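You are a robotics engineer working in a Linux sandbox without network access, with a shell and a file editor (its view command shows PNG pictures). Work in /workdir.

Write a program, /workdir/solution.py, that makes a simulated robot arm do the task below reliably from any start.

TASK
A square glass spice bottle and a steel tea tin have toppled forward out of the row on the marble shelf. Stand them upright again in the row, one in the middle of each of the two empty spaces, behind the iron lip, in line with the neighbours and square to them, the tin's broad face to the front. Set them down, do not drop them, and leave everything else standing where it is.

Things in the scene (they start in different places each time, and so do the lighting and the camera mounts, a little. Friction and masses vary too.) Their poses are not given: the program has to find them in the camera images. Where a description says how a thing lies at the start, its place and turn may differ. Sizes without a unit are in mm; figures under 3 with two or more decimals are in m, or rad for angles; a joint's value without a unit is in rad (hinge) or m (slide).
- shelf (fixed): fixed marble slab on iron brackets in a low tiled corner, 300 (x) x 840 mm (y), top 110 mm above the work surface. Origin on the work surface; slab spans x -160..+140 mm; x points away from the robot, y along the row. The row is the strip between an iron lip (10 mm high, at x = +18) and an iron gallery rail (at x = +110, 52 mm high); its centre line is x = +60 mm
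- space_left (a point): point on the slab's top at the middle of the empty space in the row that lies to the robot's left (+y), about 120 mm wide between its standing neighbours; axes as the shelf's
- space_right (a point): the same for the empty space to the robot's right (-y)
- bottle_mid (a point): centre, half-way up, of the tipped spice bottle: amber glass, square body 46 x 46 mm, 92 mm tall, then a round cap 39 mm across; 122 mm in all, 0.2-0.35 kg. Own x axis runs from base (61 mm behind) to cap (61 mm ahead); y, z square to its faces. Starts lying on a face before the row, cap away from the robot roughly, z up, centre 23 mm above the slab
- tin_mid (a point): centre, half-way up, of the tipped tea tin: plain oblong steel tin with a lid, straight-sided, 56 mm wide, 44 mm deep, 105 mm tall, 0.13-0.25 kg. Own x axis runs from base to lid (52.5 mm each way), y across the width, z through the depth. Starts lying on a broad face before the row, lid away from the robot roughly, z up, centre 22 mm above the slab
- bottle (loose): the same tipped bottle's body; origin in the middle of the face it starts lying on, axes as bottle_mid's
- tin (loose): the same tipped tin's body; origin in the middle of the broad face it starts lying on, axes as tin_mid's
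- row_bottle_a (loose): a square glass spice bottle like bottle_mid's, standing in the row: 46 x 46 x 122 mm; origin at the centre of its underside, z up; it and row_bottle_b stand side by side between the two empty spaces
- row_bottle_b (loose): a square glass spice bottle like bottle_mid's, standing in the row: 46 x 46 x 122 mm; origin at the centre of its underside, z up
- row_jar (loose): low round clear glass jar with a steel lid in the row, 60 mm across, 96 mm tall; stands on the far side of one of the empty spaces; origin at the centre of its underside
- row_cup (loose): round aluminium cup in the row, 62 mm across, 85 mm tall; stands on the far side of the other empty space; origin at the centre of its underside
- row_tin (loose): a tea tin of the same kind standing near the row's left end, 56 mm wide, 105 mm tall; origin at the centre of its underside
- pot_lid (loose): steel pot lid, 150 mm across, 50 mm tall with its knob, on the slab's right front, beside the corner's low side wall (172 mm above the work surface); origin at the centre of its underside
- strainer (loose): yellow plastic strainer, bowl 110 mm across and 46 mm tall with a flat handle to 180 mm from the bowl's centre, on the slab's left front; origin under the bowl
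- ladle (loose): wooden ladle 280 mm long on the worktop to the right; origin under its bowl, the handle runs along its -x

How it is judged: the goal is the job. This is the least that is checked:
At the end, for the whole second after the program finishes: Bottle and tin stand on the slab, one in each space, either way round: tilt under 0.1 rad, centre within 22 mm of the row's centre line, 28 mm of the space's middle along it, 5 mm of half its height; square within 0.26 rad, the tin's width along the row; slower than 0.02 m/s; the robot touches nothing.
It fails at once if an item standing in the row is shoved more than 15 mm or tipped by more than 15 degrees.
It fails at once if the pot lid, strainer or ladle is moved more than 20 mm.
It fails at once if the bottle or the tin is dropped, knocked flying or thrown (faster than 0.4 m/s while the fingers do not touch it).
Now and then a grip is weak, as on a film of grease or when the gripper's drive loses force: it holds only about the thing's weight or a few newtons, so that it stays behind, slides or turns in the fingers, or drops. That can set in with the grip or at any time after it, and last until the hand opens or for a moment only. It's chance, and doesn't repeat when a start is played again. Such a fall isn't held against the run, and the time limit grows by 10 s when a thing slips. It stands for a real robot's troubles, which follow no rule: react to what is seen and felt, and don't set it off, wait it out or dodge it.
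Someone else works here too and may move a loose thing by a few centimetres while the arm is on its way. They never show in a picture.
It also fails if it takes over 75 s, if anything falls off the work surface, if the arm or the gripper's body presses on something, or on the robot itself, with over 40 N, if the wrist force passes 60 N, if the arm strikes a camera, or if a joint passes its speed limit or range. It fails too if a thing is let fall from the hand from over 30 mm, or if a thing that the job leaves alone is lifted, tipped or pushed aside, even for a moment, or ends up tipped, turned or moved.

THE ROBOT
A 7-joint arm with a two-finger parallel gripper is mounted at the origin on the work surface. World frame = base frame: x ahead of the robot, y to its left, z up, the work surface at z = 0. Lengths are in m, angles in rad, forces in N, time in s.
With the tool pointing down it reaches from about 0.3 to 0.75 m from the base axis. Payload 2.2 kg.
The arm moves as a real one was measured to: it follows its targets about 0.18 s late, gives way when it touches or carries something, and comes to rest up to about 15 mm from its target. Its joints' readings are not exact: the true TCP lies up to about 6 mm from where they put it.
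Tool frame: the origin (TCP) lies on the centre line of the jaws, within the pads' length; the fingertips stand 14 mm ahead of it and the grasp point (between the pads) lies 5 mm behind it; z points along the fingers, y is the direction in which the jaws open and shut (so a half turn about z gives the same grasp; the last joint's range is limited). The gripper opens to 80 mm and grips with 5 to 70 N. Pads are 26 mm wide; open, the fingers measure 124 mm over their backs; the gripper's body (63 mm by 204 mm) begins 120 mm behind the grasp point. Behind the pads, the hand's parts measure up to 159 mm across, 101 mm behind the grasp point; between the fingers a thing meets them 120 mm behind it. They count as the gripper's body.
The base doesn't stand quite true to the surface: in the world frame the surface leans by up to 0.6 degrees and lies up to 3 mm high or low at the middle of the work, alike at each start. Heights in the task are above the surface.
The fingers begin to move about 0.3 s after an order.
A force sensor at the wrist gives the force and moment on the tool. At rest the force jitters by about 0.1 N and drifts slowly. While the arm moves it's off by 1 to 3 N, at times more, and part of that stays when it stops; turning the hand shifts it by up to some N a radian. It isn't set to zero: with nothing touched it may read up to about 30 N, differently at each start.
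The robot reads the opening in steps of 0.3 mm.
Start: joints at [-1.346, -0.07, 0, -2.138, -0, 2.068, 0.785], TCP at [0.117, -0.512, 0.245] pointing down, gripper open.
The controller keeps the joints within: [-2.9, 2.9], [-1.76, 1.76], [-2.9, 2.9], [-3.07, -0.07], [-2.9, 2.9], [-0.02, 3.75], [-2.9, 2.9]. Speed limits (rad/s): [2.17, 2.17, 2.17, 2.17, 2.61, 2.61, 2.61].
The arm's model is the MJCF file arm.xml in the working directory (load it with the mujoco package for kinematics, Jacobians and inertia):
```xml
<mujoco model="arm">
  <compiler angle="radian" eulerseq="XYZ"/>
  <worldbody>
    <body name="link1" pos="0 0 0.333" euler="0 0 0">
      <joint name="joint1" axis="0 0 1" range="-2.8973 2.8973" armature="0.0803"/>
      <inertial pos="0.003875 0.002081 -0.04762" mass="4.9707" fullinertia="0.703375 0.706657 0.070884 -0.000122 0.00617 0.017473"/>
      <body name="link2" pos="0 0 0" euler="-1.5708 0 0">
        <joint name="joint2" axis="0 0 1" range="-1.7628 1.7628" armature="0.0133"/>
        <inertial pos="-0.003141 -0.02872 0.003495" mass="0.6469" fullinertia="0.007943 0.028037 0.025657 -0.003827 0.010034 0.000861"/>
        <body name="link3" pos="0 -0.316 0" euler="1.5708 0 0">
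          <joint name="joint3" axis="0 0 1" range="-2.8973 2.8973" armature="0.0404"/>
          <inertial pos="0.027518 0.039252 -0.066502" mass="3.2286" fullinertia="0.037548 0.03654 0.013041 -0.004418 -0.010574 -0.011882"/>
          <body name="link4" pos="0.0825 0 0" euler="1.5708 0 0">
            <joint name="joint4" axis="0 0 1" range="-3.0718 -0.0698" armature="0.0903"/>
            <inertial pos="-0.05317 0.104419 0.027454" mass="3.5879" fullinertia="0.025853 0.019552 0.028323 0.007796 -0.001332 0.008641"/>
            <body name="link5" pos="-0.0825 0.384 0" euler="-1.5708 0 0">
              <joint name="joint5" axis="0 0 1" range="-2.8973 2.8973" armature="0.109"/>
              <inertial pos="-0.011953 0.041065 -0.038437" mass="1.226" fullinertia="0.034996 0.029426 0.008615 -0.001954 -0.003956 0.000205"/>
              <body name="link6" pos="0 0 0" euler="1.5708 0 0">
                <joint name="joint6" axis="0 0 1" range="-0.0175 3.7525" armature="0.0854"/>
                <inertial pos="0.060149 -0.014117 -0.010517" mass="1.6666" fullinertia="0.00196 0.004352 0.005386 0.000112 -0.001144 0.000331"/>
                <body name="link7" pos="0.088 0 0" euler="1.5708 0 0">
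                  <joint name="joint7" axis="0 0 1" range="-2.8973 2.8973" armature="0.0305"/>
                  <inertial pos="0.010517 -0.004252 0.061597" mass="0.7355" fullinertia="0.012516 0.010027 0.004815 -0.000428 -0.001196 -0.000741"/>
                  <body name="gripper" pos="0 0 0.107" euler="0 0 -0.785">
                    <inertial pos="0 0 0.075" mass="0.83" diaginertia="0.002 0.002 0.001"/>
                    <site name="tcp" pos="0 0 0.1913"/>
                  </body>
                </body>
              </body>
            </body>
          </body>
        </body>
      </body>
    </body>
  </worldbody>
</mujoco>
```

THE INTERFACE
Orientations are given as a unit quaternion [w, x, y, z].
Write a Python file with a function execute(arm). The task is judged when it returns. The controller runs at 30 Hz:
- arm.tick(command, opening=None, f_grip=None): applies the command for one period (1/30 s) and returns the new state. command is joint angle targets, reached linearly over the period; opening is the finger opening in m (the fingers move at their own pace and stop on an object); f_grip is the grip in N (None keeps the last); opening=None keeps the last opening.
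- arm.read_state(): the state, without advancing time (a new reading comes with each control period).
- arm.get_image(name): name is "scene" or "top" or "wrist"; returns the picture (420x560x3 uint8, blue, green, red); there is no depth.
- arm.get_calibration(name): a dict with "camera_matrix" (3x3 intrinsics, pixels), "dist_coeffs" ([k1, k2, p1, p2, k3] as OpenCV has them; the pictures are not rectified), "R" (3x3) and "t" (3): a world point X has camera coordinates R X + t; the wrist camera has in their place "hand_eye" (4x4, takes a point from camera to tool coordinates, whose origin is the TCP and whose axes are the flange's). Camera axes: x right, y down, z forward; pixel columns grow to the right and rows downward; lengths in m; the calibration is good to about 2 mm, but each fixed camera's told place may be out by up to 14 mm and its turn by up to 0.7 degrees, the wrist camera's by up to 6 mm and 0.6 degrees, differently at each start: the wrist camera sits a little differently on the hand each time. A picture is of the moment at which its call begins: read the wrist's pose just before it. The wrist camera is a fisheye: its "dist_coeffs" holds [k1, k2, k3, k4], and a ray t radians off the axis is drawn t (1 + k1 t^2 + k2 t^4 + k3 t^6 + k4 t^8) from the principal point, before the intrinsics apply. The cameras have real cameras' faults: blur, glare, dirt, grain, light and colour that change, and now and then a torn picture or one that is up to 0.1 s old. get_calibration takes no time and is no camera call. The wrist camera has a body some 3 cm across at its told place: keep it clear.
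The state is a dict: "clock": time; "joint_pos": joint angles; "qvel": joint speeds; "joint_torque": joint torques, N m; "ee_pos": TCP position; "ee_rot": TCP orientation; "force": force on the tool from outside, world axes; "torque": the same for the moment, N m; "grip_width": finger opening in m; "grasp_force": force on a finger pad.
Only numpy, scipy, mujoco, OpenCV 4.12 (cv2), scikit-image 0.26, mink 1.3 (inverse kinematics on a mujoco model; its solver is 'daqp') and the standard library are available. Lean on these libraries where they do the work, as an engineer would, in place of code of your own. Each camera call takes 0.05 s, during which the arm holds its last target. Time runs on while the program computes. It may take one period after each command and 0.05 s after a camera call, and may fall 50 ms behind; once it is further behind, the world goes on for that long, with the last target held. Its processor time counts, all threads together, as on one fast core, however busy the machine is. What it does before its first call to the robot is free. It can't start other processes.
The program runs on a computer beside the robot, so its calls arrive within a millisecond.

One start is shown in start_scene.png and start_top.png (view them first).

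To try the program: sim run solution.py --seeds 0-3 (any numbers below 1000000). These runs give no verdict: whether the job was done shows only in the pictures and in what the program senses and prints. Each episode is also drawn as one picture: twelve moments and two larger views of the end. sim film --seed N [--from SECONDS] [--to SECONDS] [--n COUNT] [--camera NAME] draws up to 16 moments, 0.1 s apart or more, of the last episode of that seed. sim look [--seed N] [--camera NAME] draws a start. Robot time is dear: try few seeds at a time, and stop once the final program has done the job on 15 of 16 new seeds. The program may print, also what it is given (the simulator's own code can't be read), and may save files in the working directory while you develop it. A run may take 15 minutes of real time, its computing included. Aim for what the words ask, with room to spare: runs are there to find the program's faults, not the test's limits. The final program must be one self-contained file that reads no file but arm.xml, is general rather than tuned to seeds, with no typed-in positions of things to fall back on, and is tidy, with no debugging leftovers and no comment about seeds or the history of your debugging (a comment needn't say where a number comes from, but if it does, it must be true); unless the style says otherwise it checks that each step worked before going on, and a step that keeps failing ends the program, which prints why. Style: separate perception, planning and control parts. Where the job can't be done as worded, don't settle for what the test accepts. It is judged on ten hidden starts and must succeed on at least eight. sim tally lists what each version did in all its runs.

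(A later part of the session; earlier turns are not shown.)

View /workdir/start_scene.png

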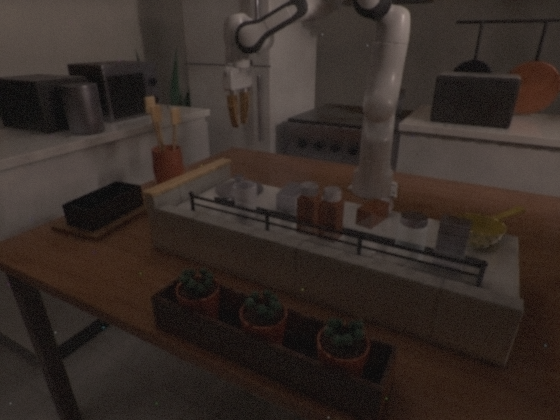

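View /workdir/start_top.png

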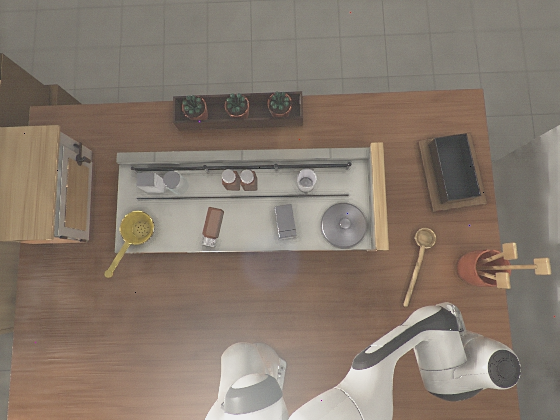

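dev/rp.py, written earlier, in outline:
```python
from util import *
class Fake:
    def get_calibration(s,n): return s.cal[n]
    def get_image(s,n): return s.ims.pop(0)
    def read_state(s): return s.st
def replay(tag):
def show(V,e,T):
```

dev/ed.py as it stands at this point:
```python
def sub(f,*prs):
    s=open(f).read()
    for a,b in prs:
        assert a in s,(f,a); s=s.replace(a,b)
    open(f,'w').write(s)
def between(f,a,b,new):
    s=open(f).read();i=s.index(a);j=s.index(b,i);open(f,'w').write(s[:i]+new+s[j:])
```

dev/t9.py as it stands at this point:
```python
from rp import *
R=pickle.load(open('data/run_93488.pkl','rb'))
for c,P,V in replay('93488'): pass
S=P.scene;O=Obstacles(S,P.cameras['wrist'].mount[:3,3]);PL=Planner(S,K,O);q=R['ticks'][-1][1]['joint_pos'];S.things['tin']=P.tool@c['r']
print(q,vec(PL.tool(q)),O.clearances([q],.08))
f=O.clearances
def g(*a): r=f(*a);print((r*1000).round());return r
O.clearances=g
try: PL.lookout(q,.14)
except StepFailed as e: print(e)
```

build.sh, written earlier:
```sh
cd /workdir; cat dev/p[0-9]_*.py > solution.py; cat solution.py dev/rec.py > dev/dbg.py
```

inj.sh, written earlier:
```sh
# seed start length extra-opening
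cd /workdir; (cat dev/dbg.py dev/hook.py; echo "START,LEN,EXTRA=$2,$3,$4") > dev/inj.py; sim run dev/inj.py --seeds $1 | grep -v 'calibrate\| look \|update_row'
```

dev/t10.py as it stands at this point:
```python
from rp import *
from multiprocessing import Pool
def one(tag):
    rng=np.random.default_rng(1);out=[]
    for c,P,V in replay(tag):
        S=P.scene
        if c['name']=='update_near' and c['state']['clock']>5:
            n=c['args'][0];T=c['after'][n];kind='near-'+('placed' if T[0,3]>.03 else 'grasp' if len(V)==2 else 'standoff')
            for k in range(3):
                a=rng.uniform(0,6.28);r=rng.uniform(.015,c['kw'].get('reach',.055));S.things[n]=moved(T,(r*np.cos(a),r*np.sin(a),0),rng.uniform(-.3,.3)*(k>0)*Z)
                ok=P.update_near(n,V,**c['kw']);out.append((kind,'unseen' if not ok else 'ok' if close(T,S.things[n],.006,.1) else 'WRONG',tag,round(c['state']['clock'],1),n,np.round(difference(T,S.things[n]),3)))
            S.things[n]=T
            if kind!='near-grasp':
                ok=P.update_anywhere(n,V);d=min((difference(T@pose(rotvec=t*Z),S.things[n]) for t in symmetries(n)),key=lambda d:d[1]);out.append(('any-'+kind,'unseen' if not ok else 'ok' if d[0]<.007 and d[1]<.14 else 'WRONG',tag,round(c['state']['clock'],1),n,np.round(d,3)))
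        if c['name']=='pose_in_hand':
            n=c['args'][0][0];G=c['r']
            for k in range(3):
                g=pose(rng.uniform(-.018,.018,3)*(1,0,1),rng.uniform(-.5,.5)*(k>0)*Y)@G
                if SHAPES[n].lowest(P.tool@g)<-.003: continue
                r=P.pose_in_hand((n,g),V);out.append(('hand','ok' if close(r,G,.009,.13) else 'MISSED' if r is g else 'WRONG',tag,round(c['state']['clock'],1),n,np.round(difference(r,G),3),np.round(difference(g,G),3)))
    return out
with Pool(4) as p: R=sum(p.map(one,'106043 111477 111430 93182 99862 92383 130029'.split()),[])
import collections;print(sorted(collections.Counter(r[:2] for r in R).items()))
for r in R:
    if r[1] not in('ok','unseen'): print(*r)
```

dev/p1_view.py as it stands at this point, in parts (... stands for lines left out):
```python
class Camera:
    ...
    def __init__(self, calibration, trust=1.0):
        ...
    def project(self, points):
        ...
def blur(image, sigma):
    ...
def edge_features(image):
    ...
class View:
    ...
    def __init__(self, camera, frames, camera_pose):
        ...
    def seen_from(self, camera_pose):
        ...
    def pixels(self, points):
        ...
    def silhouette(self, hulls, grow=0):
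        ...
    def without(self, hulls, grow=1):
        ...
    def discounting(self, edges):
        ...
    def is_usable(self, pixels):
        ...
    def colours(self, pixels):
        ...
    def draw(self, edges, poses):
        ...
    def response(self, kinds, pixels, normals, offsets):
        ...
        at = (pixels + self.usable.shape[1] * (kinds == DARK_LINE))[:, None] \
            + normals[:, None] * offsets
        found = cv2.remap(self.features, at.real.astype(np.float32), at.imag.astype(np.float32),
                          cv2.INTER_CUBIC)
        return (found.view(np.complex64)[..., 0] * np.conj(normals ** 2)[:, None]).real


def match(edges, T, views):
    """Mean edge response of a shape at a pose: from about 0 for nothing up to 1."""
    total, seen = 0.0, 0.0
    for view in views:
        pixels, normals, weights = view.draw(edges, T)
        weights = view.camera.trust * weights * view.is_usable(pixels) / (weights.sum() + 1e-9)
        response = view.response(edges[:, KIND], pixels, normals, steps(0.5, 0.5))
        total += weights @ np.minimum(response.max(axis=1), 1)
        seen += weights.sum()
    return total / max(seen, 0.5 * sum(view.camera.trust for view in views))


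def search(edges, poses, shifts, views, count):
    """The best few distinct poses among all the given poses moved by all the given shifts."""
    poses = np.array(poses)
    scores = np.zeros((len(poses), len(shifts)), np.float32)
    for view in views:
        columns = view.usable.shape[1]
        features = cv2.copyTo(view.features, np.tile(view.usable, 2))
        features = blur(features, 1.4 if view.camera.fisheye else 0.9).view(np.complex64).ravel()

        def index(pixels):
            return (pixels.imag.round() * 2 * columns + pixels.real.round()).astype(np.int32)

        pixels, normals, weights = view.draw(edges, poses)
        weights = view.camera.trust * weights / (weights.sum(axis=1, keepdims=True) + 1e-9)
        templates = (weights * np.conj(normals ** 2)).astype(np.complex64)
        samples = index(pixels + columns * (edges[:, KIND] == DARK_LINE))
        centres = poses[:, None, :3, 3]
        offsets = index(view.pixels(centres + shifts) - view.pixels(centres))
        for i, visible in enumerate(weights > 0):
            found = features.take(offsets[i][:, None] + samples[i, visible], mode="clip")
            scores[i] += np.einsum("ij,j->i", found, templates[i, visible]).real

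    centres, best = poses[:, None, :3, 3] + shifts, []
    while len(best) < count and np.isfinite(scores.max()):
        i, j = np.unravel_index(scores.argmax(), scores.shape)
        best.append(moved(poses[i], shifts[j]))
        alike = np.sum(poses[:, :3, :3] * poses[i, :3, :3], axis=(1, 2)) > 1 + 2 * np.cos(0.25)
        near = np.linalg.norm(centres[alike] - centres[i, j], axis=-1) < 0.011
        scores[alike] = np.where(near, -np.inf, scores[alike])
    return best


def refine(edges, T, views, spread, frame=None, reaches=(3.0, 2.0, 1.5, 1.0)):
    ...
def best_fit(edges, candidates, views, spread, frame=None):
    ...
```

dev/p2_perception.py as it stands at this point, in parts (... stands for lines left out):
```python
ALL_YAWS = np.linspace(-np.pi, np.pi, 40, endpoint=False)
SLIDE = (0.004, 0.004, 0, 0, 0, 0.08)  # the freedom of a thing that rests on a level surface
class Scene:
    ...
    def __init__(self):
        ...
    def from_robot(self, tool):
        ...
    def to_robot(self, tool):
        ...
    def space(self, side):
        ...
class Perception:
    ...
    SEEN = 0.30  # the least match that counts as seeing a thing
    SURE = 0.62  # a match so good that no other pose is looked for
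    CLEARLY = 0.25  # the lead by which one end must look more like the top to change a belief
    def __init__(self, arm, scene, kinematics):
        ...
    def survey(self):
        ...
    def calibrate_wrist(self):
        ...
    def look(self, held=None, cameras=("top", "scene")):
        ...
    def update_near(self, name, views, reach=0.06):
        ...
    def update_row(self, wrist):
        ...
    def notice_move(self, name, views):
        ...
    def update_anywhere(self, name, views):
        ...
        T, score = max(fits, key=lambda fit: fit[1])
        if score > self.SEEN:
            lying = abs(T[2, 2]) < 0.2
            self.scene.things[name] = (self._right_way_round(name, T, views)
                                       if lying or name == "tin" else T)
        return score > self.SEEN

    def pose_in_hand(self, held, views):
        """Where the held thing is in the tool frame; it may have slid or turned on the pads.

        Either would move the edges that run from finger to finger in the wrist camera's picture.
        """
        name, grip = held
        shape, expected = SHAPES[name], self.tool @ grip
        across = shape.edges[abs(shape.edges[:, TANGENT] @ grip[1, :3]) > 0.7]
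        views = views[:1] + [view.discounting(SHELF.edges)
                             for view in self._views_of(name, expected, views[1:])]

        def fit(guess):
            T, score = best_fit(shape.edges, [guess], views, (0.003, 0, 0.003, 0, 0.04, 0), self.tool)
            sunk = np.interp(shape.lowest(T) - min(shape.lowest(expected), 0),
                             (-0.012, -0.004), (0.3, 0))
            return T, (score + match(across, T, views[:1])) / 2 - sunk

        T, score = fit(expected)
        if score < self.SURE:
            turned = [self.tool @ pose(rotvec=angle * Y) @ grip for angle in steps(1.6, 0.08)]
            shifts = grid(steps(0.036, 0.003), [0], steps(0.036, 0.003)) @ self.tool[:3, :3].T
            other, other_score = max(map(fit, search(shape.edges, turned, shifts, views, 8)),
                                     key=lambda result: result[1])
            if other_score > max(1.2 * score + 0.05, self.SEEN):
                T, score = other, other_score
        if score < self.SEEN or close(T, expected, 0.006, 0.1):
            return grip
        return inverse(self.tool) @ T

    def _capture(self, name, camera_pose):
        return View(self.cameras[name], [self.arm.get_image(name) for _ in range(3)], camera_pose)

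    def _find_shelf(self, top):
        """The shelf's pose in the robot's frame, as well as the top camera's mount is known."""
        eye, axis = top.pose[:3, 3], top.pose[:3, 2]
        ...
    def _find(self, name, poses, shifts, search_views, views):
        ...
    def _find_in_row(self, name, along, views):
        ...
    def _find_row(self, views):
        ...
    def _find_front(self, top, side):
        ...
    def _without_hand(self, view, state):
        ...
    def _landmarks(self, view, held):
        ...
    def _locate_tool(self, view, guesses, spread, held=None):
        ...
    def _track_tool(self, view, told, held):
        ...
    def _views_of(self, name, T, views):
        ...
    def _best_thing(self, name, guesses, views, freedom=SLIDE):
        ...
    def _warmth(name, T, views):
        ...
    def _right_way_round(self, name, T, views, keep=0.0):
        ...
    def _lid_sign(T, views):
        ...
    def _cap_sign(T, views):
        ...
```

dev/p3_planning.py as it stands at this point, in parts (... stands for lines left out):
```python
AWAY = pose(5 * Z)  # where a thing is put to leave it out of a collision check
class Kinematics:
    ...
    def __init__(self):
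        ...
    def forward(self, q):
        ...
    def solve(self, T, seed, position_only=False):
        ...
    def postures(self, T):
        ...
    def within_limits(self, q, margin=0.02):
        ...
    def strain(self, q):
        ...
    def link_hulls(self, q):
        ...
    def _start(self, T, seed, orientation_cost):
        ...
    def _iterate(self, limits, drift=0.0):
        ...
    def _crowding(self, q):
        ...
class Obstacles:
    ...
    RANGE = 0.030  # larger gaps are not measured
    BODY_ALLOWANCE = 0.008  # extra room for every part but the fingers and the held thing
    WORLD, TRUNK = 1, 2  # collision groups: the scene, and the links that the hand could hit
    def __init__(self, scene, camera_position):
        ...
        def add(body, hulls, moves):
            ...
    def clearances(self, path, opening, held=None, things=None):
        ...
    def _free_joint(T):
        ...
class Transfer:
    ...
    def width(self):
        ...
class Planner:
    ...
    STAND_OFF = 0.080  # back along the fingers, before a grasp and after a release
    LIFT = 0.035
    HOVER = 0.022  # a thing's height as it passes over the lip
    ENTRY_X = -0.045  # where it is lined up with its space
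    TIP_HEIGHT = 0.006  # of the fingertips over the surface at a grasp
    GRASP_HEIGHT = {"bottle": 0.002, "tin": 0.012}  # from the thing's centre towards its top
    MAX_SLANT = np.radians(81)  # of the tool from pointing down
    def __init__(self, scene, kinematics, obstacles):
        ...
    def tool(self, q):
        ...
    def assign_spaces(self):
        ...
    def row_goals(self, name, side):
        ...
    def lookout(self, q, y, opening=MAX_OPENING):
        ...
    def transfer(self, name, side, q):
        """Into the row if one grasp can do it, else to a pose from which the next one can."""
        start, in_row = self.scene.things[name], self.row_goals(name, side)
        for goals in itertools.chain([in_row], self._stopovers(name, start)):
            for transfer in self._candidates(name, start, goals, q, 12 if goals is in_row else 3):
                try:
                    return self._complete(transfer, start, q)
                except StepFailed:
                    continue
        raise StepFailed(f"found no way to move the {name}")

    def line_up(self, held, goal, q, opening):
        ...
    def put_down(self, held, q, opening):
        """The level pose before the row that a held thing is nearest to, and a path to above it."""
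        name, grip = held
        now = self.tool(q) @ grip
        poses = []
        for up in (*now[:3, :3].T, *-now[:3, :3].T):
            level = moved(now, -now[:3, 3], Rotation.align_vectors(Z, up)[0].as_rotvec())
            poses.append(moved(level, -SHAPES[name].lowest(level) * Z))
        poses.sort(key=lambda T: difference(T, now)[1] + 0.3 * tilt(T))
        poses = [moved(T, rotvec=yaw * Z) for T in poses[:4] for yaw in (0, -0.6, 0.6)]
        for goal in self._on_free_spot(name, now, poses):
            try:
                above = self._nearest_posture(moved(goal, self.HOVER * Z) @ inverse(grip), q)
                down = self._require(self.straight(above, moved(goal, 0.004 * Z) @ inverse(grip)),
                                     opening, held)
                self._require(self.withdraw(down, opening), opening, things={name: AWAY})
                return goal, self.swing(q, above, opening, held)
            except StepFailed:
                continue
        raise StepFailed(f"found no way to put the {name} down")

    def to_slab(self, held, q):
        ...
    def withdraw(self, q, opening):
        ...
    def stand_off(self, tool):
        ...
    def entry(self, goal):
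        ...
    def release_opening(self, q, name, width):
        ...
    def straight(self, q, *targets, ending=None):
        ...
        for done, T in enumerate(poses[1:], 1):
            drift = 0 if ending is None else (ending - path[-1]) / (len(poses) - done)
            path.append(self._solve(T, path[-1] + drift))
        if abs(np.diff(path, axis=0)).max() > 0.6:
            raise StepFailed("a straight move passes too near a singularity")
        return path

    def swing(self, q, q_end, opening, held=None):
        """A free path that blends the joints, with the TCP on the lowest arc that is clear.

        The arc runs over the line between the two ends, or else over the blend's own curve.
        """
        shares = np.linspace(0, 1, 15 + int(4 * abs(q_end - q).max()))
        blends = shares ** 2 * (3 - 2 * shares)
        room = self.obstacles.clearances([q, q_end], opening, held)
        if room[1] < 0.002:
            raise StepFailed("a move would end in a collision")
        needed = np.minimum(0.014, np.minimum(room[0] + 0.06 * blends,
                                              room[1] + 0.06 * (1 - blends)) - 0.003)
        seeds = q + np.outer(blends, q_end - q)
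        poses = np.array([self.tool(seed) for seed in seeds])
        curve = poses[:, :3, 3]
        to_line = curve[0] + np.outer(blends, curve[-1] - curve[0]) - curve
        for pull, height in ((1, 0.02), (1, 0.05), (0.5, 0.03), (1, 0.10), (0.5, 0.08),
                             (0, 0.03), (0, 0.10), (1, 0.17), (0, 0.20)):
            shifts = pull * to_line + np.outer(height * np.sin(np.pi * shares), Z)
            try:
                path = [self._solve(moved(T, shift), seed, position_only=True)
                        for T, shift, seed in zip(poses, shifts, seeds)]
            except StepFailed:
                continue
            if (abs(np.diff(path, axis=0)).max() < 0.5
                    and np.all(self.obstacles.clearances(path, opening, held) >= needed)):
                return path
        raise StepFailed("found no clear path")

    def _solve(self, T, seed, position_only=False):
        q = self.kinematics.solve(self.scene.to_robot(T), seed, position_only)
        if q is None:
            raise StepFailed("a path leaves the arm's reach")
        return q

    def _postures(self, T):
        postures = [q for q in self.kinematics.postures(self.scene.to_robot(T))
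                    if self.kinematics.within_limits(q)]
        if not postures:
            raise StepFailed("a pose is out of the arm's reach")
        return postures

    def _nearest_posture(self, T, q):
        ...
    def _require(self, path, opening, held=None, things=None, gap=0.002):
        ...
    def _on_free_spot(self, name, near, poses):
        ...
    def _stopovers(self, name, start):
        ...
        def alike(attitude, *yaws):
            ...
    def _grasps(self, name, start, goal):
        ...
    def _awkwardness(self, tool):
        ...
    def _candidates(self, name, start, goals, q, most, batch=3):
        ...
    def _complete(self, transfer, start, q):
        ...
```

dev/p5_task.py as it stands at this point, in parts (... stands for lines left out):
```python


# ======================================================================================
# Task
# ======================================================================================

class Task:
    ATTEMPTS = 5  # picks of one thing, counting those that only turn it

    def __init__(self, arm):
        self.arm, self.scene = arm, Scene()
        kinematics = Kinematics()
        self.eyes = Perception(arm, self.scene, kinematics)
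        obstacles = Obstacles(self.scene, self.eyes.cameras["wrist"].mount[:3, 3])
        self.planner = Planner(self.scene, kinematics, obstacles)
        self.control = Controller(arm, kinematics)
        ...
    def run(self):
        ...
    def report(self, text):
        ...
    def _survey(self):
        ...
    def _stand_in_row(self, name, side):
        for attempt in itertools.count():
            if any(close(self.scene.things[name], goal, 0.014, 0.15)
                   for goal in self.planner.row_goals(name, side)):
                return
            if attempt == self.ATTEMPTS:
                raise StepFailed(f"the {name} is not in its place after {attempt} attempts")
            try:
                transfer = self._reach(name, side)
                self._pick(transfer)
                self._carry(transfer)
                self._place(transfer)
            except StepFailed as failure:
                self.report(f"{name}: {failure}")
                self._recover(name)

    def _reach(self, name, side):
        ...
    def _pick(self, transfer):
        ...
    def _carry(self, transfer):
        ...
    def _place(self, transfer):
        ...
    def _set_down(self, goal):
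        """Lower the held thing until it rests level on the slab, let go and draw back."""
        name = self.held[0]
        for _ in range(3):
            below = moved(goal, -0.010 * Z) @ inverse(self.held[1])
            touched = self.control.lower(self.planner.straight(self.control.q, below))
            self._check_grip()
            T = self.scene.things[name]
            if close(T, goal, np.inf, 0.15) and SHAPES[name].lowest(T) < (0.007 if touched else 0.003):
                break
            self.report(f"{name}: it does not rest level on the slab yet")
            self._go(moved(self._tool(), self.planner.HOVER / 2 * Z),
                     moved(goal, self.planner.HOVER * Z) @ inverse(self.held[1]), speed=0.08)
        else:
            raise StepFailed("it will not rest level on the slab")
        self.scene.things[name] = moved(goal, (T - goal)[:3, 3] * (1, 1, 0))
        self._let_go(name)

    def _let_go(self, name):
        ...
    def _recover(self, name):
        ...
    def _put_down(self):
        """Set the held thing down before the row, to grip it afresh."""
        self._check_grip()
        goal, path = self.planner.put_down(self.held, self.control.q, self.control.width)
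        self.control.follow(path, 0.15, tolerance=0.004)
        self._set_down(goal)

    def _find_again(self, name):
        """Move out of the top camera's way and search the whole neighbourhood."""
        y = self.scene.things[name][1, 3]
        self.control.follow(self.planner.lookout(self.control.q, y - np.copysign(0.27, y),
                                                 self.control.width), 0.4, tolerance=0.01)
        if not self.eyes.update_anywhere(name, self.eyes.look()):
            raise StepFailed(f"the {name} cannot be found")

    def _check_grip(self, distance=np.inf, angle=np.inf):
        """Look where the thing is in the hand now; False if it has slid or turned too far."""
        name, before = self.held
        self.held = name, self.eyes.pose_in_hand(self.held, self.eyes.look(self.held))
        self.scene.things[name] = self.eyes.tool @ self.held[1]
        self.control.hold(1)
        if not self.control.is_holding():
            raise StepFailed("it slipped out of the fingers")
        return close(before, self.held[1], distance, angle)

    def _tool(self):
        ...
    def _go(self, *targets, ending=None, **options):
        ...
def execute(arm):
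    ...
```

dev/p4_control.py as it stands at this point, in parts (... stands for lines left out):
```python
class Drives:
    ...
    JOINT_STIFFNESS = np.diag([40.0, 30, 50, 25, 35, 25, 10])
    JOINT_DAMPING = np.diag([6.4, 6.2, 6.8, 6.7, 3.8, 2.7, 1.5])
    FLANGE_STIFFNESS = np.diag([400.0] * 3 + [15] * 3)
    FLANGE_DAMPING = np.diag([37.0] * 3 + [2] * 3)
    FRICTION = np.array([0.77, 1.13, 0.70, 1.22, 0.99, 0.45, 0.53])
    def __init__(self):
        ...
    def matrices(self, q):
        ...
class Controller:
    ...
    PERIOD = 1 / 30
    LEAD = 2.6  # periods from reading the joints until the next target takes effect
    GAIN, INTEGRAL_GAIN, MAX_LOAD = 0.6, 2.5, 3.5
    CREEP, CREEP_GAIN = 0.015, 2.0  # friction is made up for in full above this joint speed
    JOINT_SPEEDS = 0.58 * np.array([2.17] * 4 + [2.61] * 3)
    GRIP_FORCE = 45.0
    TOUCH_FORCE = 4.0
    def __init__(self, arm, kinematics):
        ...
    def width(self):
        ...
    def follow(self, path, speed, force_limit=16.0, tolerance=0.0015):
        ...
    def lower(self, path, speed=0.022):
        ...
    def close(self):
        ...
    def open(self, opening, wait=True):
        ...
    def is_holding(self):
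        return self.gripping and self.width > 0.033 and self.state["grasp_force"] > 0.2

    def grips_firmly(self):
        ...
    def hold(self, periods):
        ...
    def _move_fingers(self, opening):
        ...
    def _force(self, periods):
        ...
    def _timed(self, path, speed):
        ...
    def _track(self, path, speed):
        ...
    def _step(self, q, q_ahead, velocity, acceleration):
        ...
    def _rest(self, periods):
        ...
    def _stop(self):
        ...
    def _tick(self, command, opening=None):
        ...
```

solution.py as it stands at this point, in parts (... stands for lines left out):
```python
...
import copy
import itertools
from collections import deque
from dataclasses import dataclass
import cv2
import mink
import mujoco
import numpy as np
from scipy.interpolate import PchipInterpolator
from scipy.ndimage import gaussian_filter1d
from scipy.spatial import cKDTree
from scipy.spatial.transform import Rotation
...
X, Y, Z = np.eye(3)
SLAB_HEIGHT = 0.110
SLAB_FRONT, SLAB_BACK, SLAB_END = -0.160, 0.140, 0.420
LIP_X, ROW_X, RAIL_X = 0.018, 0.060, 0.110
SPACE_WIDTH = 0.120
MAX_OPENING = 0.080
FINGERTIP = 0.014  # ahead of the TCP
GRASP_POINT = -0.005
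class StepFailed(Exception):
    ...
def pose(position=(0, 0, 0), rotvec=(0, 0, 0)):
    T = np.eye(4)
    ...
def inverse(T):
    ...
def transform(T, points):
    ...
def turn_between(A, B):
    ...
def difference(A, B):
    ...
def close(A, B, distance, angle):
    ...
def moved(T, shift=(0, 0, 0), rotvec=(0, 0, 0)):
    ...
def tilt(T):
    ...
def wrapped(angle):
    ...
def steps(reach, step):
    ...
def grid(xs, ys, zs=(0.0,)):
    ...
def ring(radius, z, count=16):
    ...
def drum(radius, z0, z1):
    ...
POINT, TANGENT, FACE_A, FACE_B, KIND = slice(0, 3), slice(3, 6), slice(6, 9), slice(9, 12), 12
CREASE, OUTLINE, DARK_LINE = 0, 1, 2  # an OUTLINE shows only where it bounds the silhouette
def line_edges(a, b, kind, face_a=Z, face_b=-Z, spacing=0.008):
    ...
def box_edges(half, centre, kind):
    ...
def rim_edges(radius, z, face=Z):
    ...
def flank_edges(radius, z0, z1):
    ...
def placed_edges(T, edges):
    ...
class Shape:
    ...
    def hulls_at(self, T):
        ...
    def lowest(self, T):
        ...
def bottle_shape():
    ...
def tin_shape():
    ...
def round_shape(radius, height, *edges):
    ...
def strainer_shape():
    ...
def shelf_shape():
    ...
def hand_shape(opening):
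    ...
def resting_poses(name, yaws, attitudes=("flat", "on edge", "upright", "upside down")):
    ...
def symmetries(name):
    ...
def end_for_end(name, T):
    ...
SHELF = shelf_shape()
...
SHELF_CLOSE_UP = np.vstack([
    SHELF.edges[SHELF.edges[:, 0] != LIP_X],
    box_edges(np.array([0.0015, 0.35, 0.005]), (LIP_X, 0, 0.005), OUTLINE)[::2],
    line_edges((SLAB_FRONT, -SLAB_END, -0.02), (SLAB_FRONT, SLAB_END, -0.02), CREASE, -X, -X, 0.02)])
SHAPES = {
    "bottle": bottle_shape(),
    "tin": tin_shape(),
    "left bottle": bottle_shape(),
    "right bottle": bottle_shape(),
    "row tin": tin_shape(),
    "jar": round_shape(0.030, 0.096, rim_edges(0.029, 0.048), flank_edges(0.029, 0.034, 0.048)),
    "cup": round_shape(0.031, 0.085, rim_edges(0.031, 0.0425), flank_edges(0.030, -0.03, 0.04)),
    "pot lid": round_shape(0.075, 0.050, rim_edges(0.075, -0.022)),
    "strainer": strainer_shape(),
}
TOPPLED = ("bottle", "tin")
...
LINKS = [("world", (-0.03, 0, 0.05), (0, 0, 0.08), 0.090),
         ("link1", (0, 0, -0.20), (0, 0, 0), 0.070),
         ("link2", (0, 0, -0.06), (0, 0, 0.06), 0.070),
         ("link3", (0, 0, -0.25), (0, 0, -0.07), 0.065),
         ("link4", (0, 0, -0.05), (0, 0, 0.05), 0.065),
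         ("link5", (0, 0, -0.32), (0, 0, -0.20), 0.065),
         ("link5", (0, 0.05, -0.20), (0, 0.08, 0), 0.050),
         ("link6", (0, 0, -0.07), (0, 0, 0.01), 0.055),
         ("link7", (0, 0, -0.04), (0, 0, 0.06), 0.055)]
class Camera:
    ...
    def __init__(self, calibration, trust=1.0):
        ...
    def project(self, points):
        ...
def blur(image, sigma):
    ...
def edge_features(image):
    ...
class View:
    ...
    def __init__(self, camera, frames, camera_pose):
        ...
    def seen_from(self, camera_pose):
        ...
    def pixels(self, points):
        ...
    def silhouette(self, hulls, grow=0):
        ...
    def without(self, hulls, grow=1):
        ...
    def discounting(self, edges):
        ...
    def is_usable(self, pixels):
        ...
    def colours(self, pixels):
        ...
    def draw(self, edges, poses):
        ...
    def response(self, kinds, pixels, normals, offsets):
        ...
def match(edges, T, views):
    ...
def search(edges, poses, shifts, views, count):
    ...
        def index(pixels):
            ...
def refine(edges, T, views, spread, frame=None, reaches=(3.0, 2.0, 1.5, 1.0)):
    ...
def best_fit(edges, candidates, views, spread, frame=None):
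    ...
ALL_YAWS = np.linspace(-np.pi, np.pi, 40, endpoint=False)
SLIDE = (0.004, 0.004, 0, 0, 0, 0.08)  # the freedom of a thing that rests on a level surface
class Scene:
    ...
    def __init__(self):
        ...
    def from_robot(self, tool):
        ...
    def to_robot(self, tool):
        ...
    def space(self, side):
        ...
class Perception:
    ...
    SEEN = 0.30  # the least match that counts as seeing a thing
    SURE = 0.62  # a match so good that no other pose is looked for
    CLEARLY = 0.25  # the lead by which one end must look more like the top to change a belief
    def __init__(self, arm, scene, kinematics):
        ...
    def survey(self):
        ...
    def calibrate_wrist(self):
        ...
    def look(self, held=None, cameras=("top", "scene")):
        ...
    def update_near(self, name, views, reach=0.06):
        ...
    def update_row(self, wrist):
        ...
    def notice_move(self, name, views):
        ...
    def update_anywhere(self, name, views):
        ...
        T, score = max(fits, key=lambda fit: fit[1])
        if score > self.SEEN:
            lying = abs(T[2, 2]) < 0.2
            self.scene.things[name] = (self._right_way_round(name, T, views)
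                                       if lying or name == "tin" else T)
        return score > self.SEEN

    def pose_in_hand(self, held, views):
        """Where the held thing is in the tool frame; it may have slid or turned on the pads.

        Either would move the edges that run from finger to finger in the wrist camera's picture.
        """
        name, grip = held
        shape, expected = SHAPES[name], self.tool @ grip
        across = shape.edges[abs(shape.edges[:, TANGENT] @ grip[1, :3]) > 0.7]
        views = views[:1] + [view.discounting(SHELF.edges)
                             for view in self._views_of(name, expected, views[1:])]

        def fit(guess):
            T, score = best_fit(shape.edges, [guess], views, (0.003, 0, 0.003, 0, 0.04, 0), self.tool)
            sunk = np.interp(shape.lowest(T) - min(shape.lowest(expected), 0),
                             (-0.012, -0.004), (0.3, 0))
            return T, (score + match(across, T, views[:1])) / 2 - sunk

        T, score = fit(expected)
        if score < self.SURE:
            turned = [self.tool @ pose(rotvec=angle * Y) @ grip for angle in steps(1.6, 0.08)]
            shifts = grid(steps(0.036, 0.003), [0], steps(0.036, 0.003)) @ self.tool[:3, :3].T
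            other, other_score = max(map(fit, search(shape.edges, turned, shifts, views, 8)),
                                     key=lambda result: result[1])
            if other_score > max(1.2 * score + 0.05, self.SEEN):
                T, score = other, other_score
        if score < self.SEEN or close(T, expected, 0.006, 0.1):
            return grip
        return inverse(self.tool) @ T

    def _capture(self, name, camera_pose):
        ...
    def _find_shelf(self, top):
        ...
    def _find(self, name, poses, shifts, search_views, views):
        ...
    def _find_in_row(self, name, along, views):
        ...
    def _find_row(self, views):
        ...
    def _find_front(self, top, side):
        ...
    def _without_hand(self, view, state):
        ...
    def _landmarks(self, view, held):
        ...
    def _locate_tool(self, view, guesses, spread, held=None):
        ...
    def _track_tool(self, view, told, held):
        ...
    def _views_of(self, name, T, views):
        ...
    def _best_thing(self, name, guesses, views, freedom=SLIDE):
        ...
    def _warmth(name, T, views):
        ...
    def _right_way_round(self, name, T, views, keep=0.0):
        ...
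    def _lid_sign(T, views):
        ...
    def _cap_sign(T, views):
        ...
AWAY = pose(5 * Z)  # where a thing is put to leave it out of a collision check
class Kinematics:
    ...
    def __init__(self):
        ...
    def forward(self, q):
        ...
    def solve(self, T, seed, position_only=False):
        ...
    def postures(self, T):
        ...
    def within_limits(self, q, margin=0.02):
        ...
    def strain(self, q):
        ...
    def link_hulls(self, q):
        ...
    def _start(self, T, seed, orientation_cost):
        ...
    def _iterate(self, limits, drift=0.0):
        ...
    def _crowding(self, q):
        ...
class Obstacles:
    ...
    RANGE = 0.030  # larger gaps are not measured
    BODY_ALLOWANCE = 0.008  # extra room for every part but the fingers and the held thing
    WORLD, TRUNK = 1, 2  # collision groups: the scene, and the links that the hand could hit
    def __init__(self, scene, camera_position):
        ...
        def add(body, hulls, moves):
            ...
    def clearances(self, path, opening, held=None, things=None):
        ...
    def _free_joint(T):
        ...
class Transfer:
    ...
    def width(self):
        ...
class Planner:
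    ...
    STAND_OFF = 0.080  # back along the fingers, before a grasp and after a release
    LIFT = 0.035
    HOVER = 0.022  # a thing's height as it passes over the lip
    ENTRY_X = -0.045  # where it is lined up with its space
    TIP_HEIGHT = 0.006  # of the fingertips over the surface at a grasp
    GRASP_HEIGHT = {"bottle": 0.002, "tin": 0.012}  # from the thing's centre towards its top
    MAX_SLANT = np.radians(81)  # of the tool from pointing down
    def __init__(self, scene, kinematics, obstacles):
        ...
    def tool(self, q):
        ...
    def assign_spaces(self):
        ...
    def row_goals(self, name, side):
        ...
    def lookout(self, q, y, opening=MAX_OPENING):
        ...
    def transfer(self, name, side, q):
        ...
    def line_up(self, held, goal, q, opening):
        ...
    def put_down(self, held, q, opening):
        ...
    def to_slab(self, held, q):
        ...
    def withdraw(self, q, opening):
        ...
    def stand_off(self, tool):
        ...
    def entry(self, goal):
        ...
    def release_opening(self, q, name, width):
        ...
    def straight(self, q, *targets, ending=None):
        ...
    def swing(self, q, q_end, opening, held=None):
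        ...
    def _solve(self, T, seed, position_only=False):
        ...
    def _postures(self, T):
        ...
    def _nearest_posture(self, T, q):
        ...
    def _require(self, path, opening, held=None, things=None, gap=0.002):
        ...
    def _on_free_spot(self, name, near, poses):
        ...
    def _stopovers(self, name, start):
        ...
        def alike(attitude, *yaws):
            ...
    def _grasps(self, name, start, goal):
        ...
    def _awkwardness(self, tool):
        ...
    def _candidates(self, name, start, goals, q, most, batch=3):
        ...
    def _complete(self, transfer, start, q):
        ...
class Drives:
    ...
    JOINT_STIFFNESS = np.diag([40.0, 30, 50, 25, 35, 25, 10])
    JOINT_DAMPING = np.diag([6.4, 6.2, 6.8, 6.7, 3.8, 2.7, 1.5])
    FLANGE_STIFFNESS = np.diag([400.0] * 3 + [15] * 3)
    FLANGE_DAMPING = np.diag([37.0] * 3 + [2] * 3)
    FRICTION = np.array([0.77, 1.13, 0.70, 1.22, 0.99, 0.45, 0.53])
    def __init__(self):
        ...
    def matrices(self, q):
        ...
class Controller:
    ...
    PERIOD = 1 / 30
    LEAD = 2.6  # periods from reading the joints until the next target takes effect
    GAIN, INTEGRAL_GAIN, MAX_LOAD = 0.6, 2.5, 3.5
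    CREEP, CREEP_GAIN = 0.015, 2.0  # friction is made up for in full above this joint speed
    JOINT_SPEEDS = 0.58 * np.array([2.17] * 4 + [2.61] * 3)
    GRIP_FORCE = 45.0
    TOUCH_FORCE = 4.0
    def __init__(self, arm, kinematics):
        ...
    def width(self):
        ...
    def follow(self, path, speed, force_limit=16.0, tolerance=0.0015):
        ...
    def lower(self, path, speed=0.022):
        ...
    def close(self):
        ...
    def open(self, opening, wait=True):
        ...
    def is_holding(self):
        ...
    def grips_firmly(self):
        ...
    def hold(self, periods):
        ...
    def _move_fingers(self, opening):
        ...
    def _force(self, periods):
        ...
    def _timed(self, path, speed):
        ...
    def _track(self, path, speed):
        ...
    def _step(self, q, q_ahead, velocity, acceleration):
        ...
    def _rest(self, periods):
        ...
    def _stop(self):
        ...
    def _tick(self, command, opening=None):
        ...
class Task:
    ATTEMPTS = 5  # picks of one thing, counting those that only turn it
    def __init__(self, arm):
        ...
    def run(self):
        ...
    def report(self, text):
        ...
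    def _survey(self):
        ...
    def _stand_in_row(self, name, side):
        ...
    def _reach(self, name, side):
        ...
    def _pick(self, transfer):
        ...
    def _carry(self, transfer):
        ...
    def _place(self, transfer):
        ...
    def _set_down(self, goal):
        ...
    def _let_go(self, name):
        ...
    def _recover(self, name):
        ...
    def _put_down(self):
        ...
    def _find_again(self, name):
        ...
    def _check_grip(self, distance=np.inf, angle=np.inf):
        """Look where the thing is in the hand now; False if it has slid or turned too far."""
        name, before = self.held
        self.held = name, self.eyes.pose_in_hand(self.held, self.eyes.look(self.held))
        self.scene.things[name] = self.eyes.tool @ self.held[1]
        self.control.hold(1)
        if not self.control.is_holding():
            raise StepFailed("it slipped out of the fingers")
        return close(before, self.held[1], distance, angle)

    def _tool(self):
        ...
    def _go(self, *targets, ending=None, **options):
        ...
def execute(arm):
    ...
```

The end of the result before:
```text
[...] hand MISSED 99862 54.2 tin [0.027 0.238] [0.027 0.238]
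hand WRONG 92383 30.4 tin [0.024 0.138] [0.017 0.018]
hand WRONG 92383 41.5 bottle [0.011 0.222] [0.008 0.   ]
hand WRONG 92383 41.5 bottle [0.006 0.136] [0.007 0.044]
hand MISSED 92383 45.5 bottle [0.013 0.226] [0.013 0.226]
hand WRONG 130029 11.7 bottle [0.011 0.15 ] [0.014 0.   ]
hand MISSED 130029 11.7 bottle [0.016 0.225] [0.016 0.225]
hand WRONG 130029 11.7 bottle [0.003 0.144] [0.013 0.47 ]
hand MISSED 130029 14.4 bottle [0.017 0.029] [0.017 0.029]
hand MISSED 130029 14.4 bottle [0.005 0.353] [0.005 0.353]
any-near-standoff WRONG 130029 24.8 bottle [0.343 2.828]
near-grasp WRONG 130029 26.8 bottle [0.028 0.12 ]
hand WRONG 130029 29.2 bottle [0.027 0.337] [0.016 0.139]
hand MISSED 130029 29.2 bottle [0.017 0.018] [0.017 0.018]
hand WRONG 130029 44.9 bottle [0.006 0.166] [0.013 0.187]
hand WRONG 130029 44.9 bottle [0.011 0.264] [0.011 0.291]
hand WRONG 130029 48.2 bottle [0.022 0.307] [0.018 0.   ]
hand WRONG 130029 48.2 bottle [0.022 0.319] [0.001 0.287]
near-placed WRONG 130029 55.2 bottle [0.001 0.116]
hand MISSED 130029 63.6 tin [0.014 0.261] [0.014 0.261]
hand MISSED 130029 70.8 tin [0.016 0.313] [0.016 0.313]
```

```bash
cd /workdir; cat > dev/t11.py <<'E'
from rp import *
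from multiprocessing import Pool
def feats(n,T,views,P):
    o=[]
    for v in views:
        e=SHAPES[n].edges;p,nn,w=v.draw(e,T);r=np.minimum(v.response(e[:,KIND],p,nn,steps(.5,.5)).max(1),1);u=w*v.is_usable(p);ac=abs(e[:,TANGENT]@(T[:3,:3].T@P.tool[:3,1]))>.7
        o.append([w.sum(),u.sum(),u@r,(u*ac).sum(),(u*ac)@r,P._warmth(n,T,[v])])
    return o
def one(tag):
    rng=np.random.default_rng(1);out=[]
    for c,P,V in replay(tag):
        if c['name']!='pose_in_hand' or c['state']['grasp_force']<5: continue
        n=c['args'][0][0];G=c['r'];sh=SHAPES[n];T0=P.tool@G
        views=V[:1]+[v.discounting(SHELF.edges) for v in P._views_of(n,T0,V[1:])]
        fit=lambda g:refine(sh.edges,g,views,(.003,0,.003,0,.04,0),P.tool)
        for k in range(4):
            g=pose(rng.uniform(-.018,.018,3)*(1,0,1),rng.uniform(-.5,.5)*(k>1)*Y)@G if k else G
            if sh.lowest(P.tool@g)<-.003 and k: continue
            turned=[P.tool@pose(rotvec=a*Y)@g for a in steps(1.6,.08)];shifts=grid(steps(.036,.003),[0],steps(.036,.003))@P.tool[:3,:3].T
            C=[fit(x) for x in [P.tool@g]+search(sh.edges,turned[12:29],shifts,views,8)+search(sh.edges,turned[:12]+turned[29:],shifts,views,4)]
            out.append((n,k,[(difference(T,T0),difference(T,P.tool@g),sh.lowest(T),feats(n,T,views,P)) for T in C]))
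    return out
if not os.path.exists('data/cand.pkl'):
    with Pool(4) as p: pickle.dump(sum(p.map(one,'106043 111477 111430 93182 99862 92383 130029'.split()),[]),open('data/cand.pkl','wb'))
R=pickle.load(open('data/cand.pkl','rb'));good=lambda c:c[0][0]<.009 and c[0][1]<.14
print(len(R),'oracle',np.mean([any(map(good,r[2])) for r in R if r[1]]))
res=[]
for tau,wt,ws,wa,pri,mar in itertools.product((.1,.25,.35,.45),(1,2,3),(.5,1.5,3),(0,1),(0,1,3),(0,1.5,3)):
    ok=[[],[]]
    for n,k,C in R:
        F=np.array([c[3] for c in C]);s=(F[:,:,2]-tau*F[:,:,1])@[1,wt,ws]+wa*(F[:,0,4]-tau*F[:,0,3])-pri*np.array([c[1][1] for c in C])-10*np.array([c[2]<-.007 for c in C]);s[0]+=mar
        ok[k>0].append(good(C[s.argmax()]))
    res.append((round(np.mean(ok[1]),3),round(np.mean(ok[0]),3),tau,wt,ws,wa,pri,mar))
for r in sorted(res,key=lambda r:-r[0]-2*r[1])[:14]: print(*r)
print(np.array([r[2][0][3] for r in R if r[1]==0]).mean(0))
E
python3 dev/t11.py
```

```text
173 oracle 0.9512195121951219
0.919 1.0 0.35 3 1.5 0 0 3
0.919 1.0 0.35 3 3 0 0 1.5
0.919 1.0 0.35 3 3 0 1 1.5
0.919 1.0 0.35 3 3 0 3 1.5
0.919 1.0 0.45 2 1.5 0 0 1.5
0.919 1.0 0.45 2 1.5 0 1 1.5
0.919 1.0 0.45 3 1.5 0 1 1.5
0.911 1.0 0.25 3 3 0 0 3
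0.911 1.0 0.25 3 3 0 1 3
0.911 1.0 0.25 3 3 0 3 3
0.911 1.0 0.35 1 1.5 0 3 1.5
0.911 1.0 0.35 1 3 0 0 1.5
0.911 1.0 0.35 1 3 0 1 1.5
0.911 1.0 0.35 1 3 0 3 1.5
[[39.405 27.305 20.283 15.47  11.835  0.047]
 [16.429  6.76   4.272  4.117  2.628  0.014]
 [24.766  8.495  3.083  3.258  1.344  0.065]]
```

```bash
cd /workdir; python3 - <<'E'
import sys;sys.path.insert(0,'dev')
from ed import *
between('dev/p1_view.py','def match(','def search(','''def support(edges, T, view):
    """For each edge sample of a shape: its length in the view, the usable part, its response."""
    pixels, normals, lengths = view.draw(edges, T)
    response = view.response(edges[:, KIND], pixels, normals, steps(0.5, 0.5))
    return lengths, lengths * view.is_usable(pixels), np.minimum(response.max(axis=1), 1)


def match(edges, T, views):
    """Mean edge response of a shape at a pose: from about 0 for nothing up to 1."""
    total, seen = 0.0, 0.0
    for view in views:
        lengths, usable, response = support(edges, T, view)
        weights = view.camera.trust * usable / (lengths.sum() + 1e-9)
        total += weights @ response
        seen += weights.sum()
    return total / max(seen, 0.5 * sum(view.camera.trust for view in views))


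''')
between('dev/p2_perception.py','    def pose_in_hand','    def _capture','''    def pose_in_hand(self, held, views):
        """Where the held thing is in the tool frame; it may have slid or turned on the pads."""
        name, grip = held
        shape, expected = SHAPES[name], self.tool @ grip
        views = views[:1] + [view.discounting(SHELF.edges)
                             for view in self._views_of(name, expected, views[1:])]

        def evidence(T):
            """Length of edge explained, less for a large turn or for sinking into the slab."""
            total = -difference(T, expected)[1] - 10 * (-0.05 < shape.lowest(T) < -0.007)
            for view, weight in zip(views, (1, 3, 2)):  # the fixed cameras see it smaller
                _, usable, response = support(shape.edges, T, view)
                total += weight * usable @ (response - 0.35)
            return total

        angles, guesses = steps(1.6, 0.08), [expected]
        shifts = grid(steps(0.036, 0.003), [0], steps(0.036, 0.003)) @ self.tool[:3, :3].T
        for group, count in ((angles[abs(angles) < 0.7], 8), (angles[abs(angles) > 0.7], 3)):
            turned = [self.tool @ pose(rotvec=angle * Y) @ grip for angle in group]
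            guesses += search(shape.edges, turned, shifts, views, count)
        nearest, *others = [refine(shape.edges, T, views, (0.003, 0, 0.003, 0, 0.04, 0), self.tool)
                            for T in guesses]
        best = max(others, key=evidence)
        return inverse(self.tool) @ (best if evidence(best) > evidence(nearest) + 2.5 else nearest)

''')
f='dev/p3_planning.py'
between(f,'    def swing(','    def _solve','''    def swing(self, q, q_end, opening, held=None):
        """A free path between two postures, on the lowest arc that is clear."""
        shares = np.linspace(0, 1, 15 + int(4 * abs(q_end - q).max()))
        blends = shares ** 2 * (3 - 2 * shares)
        room = self.obstacles.clearances([q, q_end], opening, held)
        if room[1] < 0.002:
            raise StepFailed("a move would end in a collision")
        needed = np.minimum(0.014, np.minimum(room[0] + 0.06 * blends,
                                              room[1] + 0.06 * (1 - blends)) - 0.003)
        for path in self._arcs(q + np.outer(blends, q_end - q), blends, np.sin(np.pi * shares)):
            if (abs(np.diff(path, axis=0)).max() < 0.5
                    and np.all(self.obstacles.clearances(path, opening, held) >= needed)):
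                return path
        raise StepFailed("found no clear path")

    def _arcs(self, seeds, blends, rises):
        """Ever higher versions of a blend of the joints.

        The TCP arches over the line between its two ends, or over the blend's own curve; at last
        the whole arm rears up.
        """
        poses = np.array([self.tool(seed) for seed in seeds])
        curve = poses[:, :3, 3]
        to_line = curve[0] + np.outer(blends, curve[-1] - curve[0]) - curve
        for pull, height in ((1, 0.02), (1, 0.05), (0.5, 0.03), (1, 0.10), (0.5, 0.08),
                             (0, 0.03), (0, 0.10), (1, 0.17)):
            shifts = pull * to_line + np.outer(height * rises, Z)
            try:
                yield [self._solve(moved(T, shift), seed, position_only=True)
                       for T, shift, seed in zip(poses, shifts, seeds)]
            except StepFailed:
                continue
        reared = seeds.copy()
        reared[:, [1, 3]] = 0.0, -1.8  # upper arm upright, forearm about level
        yield list(seeds + rises[:, None] * (reared - seeds))

''')
sub(f,('''        for goal in self._on_free_spot(name, now, poses):
''','''        goals = self._on_free_spot(name, now, poses)
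        if SLAB_FRONT + 0.04 < now[0, 3] < LIP_X:
            goals.insert(0, moved(poses[0], now[:3, 3] * (1, 1, 0)))
        for goal in goals:
'''),("            for transfer in self._candidates(name, start, goals, q, 12 if goals is in_row else 3):","            for transfer in self._candidates(name, start, goals, q, 12 if goals is in_row else 3):"))
f='dev/p5_task.py'
between(f,'    def _check_grip','    def _tool','''    def _check_grip(self):
        """Look where the thing is in the hand now; False if it has slid or turned."""
        name, before = self.held
        seen = self.eyes.pose_in_hand(self.held, self.eyes.look(self.held))
        unmoved = close(before, seen, 0.007, 0.12)
        self.held = name, before if unmoved else seen
        self.scene.things[name] = self.eyes.tool @ self.held[1]
        self.control.hold(1)
        if not self.control.is_holding():
            raise StepFailed("it slipped out of the fingers")
        return unmoved

''')
s=open(f).read();import re;s=re.sub(r'_check_grip\(0[^)]*\)','_check_grip()',s);open(f,'w').write(s)
sub(f,("goal, 0.014, 0.15)","goal, 0.014, 0.19)"),
('''        if close(self._tool(), self.scene.things[name], 0.8 * self.planner.STAND_OFF, np.inf) \\
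                or self._tool()[0, 3] > self.planner.ENTRY_X:
''','''        at_thing = close(self._tool(), self.scene.things[name], 0.8 * self.planner.STAND_OFF, np.inf)
        if at_thing or self._tool()[0, 3] > self.planner.ENTRY_X:
'''),("class Task:\n",'class Task:\n    """The steps of the job, each checked by sight or by touch before the next."""\n\n'))
sub('dev/p4_control.py',('self.gripping and self.width > 0.033 and self.state["grasp_force"] > 0.2','self.gripping and self.width > 0.033 and self.state["grasp_force"] > 0.5'))
E
sh dev/build.sh; awk 'length>100{print FILENAME": "FNR": "$0}' dev/p[0-9]_*.py; python3 dev/t9.py | tail -2; python3 dev/t8.py plain 100; python3 dev/t8.py slip 64 | grep -v 'ok |'; sh dev/inj.sh 11 5.9 3 0.012
```

```text
dev/p0_common.py: 270:     line_edges((SLAB_FRONT, -SLAB_END, -0.02), (SLAB_FRONT, SLAB_END, -0.02), CREASE, -X, -X, 0.02)])
dev/p2_perception.py: 288:         error, score = best_fit(edges, [pose(), *errors], [view], [spread] * 3 + [0.015] * 3, middle)
dev/p3_planning.py: 57:                 if iteration >= 8 and abs(self.reach.compute_error(self.configuration)).max() < 1e-3:
dev/p3_planning.py: 97:         return np.exp(np.array([self.low - q, q - self.high]).clip(max=0) / 0.25) * (np.arange(7) < 6)
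dev/p3_planning.py: 119:             trunk, forearm = name in ("world", "link1", "link2"), name in ("link5", "link6", "link7")
dev/p3_planning.py: 145:             0.0 if self.model.body(body).name.startswith(("finger", "held")) else self.BODY_ALLOWANCE
dev/p5_task.py: 131:             if close(T, goal, np.inf, 0.15) and SHAPES[name].lowest(T) < (0.007 if touched else 0.003):
dev/p5_task.py: 144:             self.control.open(self.planner.release_opening(self.control.q, name, self.control.width))
dev/p5_task.py: 145:         at_thing = close(self._tool(), self.scene.things[name], 0.8 * self.planner.STAND_OFF, np.inf)
dev/p5_task.py: 199:         self.control.follow(self.planner.straight(self.control.q, *targets, ending=ending), **options)
[  8.   8.   5.   3.  -1.  -7. -13. -15.  -8.   3.  11.  13.  11.  11.  19.  22.  22.  22.  22.  22.  22.  22.  22.  22.  22.  22.]
[ 8. 22. 22. 22. 22. 22. 22. 22. 22. 22. 22. 22. 22. 22. 22. 22. 22. 22. 22. 22. 22. 22. 22. 22. 22. 22.]
[  0   0 100] 0
[ 0  0 30 32  2] 0
seed 11: stopped at 75.00 s: out of time (75.0 s, 3.96 s of it while the program computed)
  peaks (forces smoothed over 0.04 s; joint_speed as a share of its limit): {'wrist_N': 4.13, 'joint_speed': 0.58}
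  printed:
      4.5   update_near bottle True [-87.2 111.5  23. ] d=[-0.4 -0.7  0.   0.   0.   0.9] m=[0.83, 0.0, 0.55]
      4.5   update_near tin True [-69.6 -68.   22. ] d=[-0.8  0.8  0.  -0.   0.  -0.5] m=[0.8, 0.29, 0.19]
      7.5   update_near tin True [-69.3 -70.   22. ] d=[ 0.4 -2.   0.   0.  -0.  -1.1] m=[0.56, 0.66, 0.2]
      9.5   update_near tin True [-69.6 -70.9  22. ] d=[-0.3 -0.9  0.  -0.   0.  -2. ] m=[0.63, 0.4]
     11.9   pose_in_hand d=[-0.2 -0.6 -0.2] at [-70.5 -68.9  57.9] low=35.7 F=45 m=[0.65, 0.45, 0.07]
     15.5   pose_in_hand d=[-1.4  1.4 -0.7] at [ -43.1 -129.8   70.4] low=17.2 F=45 m=[0.8, 0.51, 0.12]
     16.9 s: tin: it slipped in the fingers
     17.1 INJECT end
     23.7   update_anywhere tin True [ -21.8 -117.3   52.5] d=[ 23.2  12.5 -17.9   5.4 179.5  -1.6] m=[0.57, 0.55, 0.3]
     27.4   update_near tin True [ -21.2 -118.2   52.5] d=[ 0.6 -0.9  0.   0.   0.   0.6] m=[0.69, 0.51, 0.25]
     29.4   update_near tin True [ -20.  -118.1   52.5] d=[ 1.2  0.1  0.   0.  -0.   0.7] m=[0.72, 0.46]
     31.9   pose_in_hand d=[-1.6  1.6 -0.8] at [ -19.2 -118.5   85.6] low=32.8 F=45 m=[0.6, 0.54, 0.07]
     34.6   pose_in_hand d=[-1.4 -0.2 -0.2] at [ -65.4 -125.    41.9] low=19.4 F=45 m=[0.68, 0.24, 0.13]
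     38.0   pose_in_hand d=[-1.4 -0.1 -0.1] at [ -69.2 -117.5   21.5] low=-1.1 F=45 m=[0.76, 0.25, 0.16]
     40.9   update_near tin True [ -69.4 -118.4   22. ] d=[ 0.3 -0.   0.   0.  -0.  -0.5] m=[0.64, 0.67, 0.21]
     43.8   update_near tin True [ -68.4 -121.1   22. ] d=[ 0.9 -2.7  0.  -0.  -0.  -0.3] m=[0.78, 0.45, 0.15]
     45.9   update_near tin True [ -71.1 -120.9   22. ] d=[-2.7  0.2  0.   0.   0.   0.6] m=[0.77, 0.32]
     48.4   pose_in_hand d=[ 0.9 -1.4  0.8] at [ -72.8 -119.1   57.3] low=34.4 F=45 m=[0.72, 0.5, 0.1]
     52.1   pose_in_hand d=[ 1.1 -0.5  0.1] at [ -50.8 -119.8   70.4] low=17.7 F=45 m=[0.65, 0.42, 0.15]
     56.5   pose_in_hand d=[0.4 0.4 1. ] at [  64.6 -118.1   51.9] low=-1.3 F=45 m=[0.63, 0.48, 0.25]
     59.5   update_near tin True [  62.4 -119.4   52.5] d=[-1.7 -1.2  0.   0.   0.  -0.5] m=[0.57, 0.46, 0.34]
     63.8   update_near bottle True [-86.5 111.7  23. ] d=[ 0.7  0.1  0.  -0.   0.  -1.2] m=[0.46, 0.81, 0.43]
     65.9   update_near bottle True [-85.5 111.1  23. ] d=[ 1.  -0.6  0.   0.   0.   0.6] m=[0.48, 0.82]
     68.4   pose_in_hand d=[-0.8 -0.5  0.6] at [-85.4 110.1  57.5] low=33.4 F=45 m=[0.55, 0.93, 0.67]
     71.3   pose_in_hand d=[-0.4  1.1  0. ] at [-46.8 116.8  81.4] low=20.1 F=45 m=[0.46, 0.44, 0.49]
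    tag 93488
seed 11 drawn, picture: /workdir/pics/film_18_11.png
1 run
```

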